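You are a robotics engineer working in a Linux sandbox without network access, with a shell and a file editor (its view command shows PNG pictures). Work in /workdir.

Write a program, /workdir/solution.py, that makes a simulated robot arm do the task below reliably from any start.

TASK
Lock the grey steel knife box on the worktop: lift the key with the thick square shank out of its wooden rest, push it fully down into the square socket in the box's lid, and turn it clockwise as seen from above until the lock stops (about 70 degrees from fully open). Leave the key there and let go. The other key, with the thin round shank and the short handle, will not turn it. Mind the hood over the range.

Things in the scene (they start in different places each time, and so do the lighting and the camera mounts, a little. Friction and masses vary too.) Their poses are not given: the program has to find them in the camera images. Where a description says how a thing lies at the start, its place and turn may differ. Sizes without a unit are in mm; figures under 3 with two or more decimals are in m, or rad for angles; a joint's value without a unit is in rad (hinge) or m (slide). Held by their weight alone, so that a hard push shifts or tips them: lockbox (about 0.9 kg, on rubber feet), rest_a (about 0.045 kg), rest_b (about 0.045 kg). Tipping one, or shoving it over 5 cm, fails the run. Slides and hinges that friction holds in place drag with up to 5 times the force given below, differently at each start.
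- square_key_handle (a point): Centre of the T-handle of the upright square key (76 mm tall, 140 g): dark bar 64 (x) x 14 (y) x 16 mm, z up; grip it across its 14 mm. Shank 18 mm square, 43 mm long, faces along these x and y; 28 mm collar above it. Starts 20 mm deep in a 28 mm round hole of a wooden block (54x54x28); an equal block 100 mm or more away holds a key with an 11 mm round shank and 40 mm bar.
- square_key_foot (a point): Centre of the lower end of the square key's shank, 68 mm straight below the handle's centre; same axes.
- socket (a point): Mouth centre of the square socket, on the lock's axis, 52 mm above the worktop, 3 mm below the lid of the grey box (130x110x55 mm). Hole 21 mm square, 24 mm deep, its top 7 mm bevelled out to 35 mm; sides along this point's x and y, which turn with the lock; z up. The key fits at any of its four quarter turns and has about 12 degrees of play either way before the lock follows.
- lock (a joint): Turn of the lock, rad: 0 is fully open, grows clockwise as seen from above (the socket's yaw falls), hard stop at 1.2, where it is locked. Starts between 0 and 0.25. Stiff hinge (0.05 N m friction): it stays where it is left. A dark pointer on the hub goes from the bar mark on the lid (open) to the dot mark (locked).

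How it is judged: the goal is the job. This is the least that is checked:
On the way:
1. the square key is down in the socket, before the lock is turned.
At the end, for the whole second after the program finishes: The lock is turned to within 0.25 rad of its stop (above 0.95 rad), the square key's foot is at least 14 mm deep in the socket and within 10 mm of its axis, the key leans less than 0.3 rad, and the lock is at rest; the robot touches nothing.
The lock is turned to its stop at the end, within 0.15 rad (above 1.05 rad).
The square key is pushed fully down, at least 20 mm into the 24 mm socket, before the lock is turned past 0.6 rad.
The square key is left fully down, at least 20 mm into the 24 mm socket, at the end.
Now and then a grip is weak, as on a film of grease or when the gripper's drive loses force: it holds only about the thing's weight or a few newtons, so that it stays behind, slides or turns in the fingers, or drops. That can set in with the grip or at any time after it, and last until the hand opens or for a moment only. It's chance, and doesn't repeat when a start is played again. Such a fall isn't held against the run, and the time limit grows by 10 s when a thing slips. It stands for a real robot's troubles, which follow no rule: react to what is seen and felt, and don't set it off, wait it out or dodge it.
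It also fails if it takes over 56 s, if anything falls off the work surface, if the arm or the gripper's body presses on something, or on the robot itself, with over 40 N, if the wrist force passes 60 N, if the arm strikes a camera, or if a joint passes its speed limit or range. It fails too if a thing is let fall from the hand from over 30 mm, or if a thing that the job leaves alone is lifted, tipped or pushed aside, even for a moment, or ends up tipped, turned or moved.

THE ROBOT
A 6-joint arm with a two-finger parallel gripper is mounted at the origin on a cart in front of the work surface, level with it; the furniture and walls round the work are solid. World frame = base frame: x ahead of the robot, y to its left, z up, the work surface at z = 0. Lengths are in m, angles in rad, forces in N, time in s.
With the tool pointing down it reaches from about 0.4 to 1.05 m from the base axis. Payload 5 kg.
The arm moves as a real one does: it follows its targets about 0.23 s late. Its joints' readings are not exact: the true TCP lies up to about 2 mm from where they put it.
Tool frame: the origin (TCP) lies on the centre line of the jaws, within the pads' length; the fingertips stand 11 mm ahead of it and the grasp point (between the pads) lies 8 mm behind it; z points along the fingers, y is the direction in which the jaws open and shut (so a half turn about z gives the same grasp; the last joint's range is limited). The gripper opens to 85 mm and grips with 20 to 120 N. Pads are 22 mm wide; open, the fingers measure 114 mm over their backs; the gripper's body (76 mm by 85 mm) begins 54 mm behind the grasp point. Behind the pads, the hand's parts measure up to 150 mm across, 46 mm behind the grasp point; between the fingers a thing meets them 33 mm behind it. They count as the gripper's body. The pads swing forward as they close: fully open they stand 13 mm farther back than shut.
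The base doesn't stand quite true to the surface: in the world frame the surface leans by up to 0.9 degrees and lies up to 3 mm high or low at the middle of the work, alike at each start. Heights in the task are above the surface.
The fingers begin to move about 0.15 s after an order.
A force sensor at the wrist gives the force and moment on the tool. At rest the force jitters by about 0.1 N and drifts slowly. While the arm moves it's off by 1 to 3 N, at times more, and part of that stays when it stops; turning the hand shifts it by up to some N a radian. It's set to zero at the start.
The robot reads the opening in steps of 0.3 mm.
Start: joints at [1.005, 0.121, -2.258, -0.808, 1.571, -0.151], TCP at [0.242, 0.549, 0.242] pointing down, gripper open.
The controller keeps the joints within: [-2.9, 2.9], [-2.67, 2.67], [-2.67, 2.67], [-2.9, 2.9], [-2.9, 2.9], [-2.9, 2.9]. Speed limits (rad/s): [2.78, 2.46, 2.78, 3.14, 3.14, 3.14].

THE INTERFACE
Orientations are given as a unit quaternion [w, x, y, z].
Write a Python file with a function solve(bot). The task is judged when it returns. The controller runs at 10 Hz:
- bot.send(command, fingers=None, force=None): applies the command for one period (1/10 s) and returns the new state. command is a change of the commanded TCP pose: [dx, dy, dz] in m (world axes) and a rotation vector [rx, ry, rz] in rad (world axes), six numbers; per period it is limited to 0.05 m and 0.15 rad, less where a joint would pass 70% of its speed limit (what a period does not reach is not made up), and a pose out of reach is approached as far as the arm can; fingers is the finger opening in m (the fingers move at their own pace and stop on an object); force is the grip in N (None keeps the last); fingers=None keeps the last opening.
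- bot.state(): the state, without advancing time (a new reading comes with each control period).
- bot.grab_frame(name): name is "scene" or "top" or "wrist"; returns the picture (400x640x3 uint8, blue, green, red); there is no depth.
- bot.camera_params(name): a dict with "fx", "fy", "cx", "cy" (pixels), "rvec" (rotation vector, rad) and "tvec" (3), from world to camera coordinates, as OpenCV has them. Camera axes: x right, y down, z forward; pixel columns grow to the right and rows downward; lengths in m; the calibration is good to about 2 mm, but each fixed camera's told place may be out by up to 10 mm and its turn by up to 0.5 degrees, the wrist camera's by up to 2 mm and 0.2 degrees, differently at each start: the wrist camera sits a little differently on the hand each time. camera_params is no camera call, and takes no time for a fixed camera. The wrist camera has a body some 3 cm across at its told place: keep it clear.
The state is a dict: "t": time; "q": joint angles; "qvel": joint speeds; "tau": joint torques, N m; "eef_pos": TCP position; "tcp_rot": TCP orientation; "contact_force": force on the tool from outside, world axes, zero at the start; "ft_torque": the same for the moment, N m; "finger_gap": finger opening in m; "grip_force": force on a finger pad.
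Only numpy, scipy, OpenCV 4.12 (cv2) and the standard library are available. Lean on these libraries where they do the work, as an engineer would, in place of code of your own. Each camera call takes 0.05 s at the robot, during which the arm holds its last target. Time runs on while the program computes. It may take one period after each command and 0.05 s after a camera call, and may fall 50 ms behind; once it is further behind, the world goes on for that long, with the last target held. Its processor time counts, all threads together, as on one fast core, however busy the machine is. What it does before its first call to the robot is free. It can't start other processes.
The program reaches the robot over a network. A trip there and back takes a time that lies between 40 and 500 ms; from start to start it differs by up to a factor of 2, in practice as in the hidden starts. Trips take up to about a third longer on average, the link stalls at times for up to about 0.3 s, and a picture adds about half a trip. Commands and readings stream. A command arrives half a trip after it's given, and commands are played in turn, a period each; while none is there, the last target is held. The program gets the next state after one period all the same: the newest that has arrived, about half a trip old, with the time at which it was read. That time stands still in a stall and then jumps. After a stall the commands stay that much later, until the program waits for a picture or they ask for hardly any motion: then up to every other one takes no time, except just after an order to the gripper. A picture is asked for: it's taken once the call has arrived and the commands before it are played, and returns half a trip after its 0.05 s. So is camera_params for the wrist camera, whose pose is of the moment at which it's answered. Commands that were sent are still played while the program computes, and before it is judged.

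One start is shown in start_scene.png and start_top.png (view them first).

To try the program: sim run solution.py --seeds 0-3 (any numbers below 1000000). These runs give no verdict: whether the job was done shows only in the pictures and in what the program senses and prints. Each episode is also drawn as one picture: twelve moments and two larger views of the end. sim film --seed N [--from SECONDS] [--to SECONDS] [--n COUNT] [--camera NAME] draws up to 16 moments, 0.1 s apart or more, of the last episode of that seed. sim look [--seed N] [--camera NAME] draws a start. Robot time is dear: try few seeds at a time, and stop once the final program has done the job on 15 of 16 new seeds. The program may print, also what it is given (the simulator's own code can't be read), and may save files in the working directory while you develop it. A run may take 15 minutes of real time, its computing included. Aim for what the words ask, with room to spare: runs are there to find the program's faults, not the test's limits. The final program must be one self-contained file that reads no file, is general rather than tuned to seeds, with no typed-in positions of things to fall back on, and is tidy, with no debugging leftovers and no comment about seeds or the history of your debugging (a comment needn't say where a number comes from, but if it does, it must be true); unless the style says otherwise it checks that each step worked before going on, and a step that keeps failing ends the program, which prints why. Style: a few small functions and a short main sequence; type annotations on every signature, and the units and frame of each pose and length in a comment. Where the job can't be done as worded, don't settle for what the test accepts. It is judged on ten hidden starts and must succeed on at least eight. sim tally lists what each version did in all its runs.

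View /workdir/start_scene.png

View /workdir/start_top.png

```bash
cd /workdir; ls -la; sim --help; sim run --help; sim look --help; sim film --help; nproc; python -V
```

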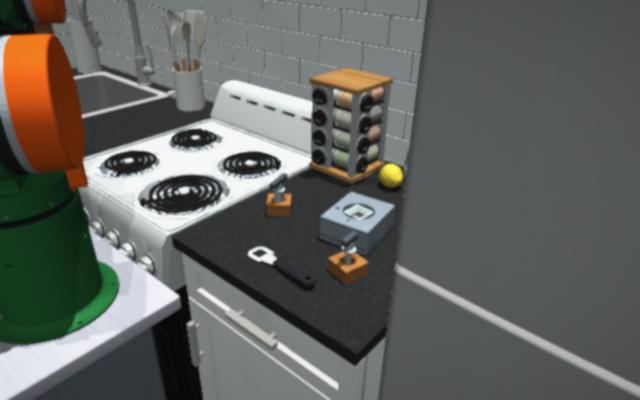

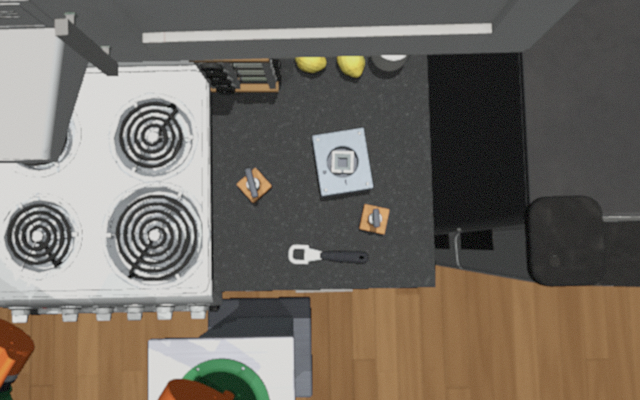

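```text
total 696
drwxr-xr-x  3 agent agent   4096 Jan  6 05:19 .
drwxr-xr-x 23 root  root    4096 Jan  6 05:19 ..
drwxr-xr-x  2 agent agent   4096 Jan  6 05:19 pics
-rw-r--r--  1 agent agent 288133 Jan  1  1970 start_scene.png
-rw-r--r--  1 agent agent 407480 Jan  1  1970 start_top.png
usage: sim [-h] {run,look,film,tally} ...

positional arguments:
  {run,look,film,tally}

options:
  -h, --help            show this help message and exit
usage: sim run [-h] [--seeds SEEDS] [--film] program

positional arguments:
  program

options:
  -h, --help     show this help message and exit
  --seeds SEEDS
  --film
usage: sim look [-h] [--seed SEED] [--camera CAMERA]

options:
  -h, --help       show this help message and exit
  --seed SEED
  --camera CAMERA
usage: sim film [-h] [--seed SEED] [--from START] [--to STOP] [--n N]
                [--camera CAMERA]

options:
  -h, --help       show this help message and exit
  --seed SEED
  --from START
  --to STOP
  --n N
  --camera CAMERA
4
Python 3.13.15
```

```bash
cd /workdir; for s in 1 2 3 4 5 6; do sim look --seed $s --camera top; done; sim look --seed 1 --camera wrist;  sim look --seed 1; ls pics
```

```bash
cd /workdir; mkdir -p d; cat > probe.py <<'E'
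import numpy as np, cv2, pickle, time
def solve(bot):
    s=bot.state(); print(s)
    out={}
    for n in ("scene","top","wrist"):
        p=bot.camera_params(n); im=bot.grab_frame(n); print(n,p,bot.state()['t'])
        R=cv2.Rodrigues(np.array(p['rvec'],float))[0]; print(R, -R.T@np.array(p['tvec']))
        out[n]=(p,im)
    pickle.dump((s,out),open('d/probe_%d.pkl'%int(time.time()*10),'wb'))
E
sim run probe.py --seeds 1; ls d
```

```text
picture: /workdir/pics/look_1.png
picture: /workdir/pics/look_2.png
picture: /workdir/pics/look_3.png
picture: /workdir/pics/look_4.png
picture: /workdir/pics/look_5.png
picture: /workdir/pics/look_6.png
picture: /workdir/pics/look_7.png
picture: /workdir/pics/look_8.png
look_1.png
look_2.png
look_3.png
look_4.png
look_5.png
look_6.png
look_7.png
look_8.png
```

```text
seed 1: ran (1.7 s)
  peaks (forces smoothed over 0.04 s; joint_speed as a share of its limit): {'wrist_N': 0.03, 'joint_speed': 0.0}
  printed:
    {'t': 0.0, 'q': array([ 1.00490482,  0.12128062, -2.25810192, -0.80827101,  1.57080567,
           -0.1510893 ]), 'qvel': array([-2.54535678e-04,  4.85100470e-04, -1.86039447e-03,  8.97804132e-05,
            2.26627753e-03,  1.84312688e-03]), 'tau': array([-3.61081673e-02, -3.99029472e+01,  3.99804229e+01, -1.00080165e+01,
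            5.52081952e-02,  5.23961050e-02]), 'eef_pos': array([0.24179097, 0.54908192, 0.24211283]), 'tcp_rot': array([ 6.10023389e-05,  8.37558620e-01,  5.46347448e-01, -1.45391260e-04]), 'contact_force': array([0., 0., 0.]), 'ft_torque': array([0.0132999 , 0.00886609, 0.00501155]), 'grip_force': 0.0, 'finger_gap': 0.08526399999999999}
    scene {'fx': 468.6074196804906, 'fy': 468.6074196804906, 'cx': 314.46401348108793, 'cy': 194.16721607102374, 'rvec': array([ 1.92391559, -0.91918279,  0.54107899]), 'tvec': array([-0.47794546,  0.18409798,  0.7818628 ])} 0.0917
    [[ 0.6265857  -0.77934324  0.0038048 ]
     [-0.38155733 -0.31101861 -0.87044898]
     [ 0.67956189  0.54395913 -0.49224394]] [-0.16160644 -0.74052707  0.54693361]
    top {'fx': 635.9466349785711, 'fy': 635.9466349785711, 'cx': 313.1208728718231, 'cy': 190.9482308784355, 'rvec': array([ 2.17603113, -2.21676993,  0.09079423]), 'tvec': array([-0.21331824,  0.45795843,  1.34895908])} 0.2083
    [[-0.0190904  -0.99967846  0.01668907]
     [-0.99769487  0.01796004 -0.06543992]
     [ 0.06511914 -0.01789987 -0.99771694]] [ 0.36498739 -0.19732841  1.37940817]
    wrist {'fx': 346.8011401349385, 'fy': 346.8011401349385, 'cx': 317.2836767883435, 'cy': 208.3158695808349, 'rvec': array([-2.81518325,  0.59152888,  0.08007091]), 'tvec': array([-0.02339063,  0.54336345,  0.53673722])} 0.3833
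    [[ 9.15437912e-01 -4.02459213e-01  1.05818608e-04]
     [-3.87947903e-01 -8.82360305e-01  2.66339476e-01]
     [-1.07097406e-01 -2.43858305e-01 -9.63879283e-01]] [0.28969254 0.6009164  0.37263323]
1 run
probe_17992127952.pkl
```

```bash
cd /workdir; python -c "
import cv2,numpy as np
I=[cv2.imread(f'pics/look_{i}.png') for i in range(1,9)]
print([i.shape for i in I])
I=[cv2.resize(i,(640,400)) for i in I]
cv2.imwrite('d/m.png',np.vstack([np.hstack(I[i:i+2]) for i in (0,2,4,6)]))"
```

View /workdir/d/m.png

```text
[(400, 640, 3), (400, 640, 3), (400, 640, 3), (400, 640, 3), (400, 640, 3), (400, 640, 3), (400, 640, 3), (400, 640, 3)]
```

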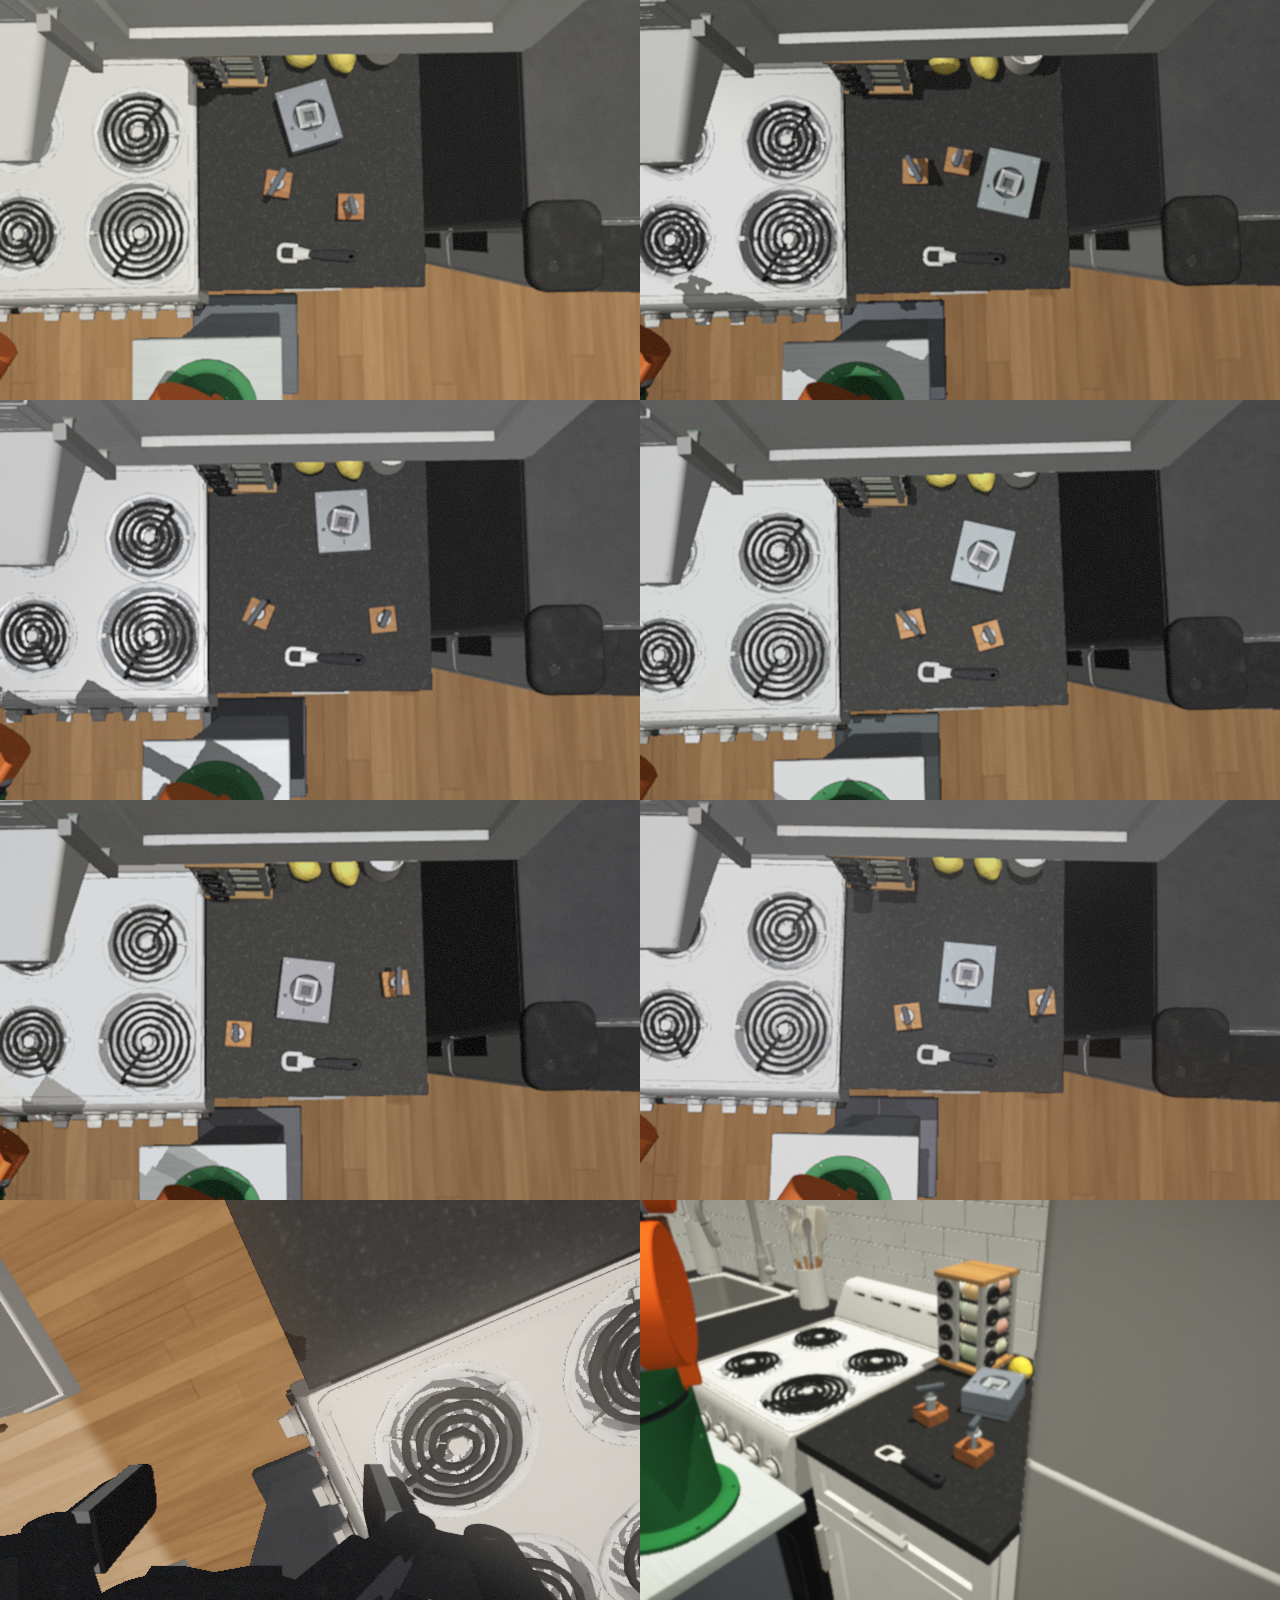

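```bash
cd /workdir; ls pics; sim film --seed 1 --n 2; sim look --camera xx; sim tally
```

```text
look_1.png
look_2.png
look_3.png
look_4.png
look_5.png
look_6.png
look_7.png
look_8.png
picture: /workdir/pics/part_0_1.png
version 1, probe.py: 1 runs, on seeds 1; peak wrist force 0 N, highest fall 0 mm, largest shift of a thing to be left alone 0 mm
The program as it stands hasn't run.
refused: cameras: scene, top, wrist
```

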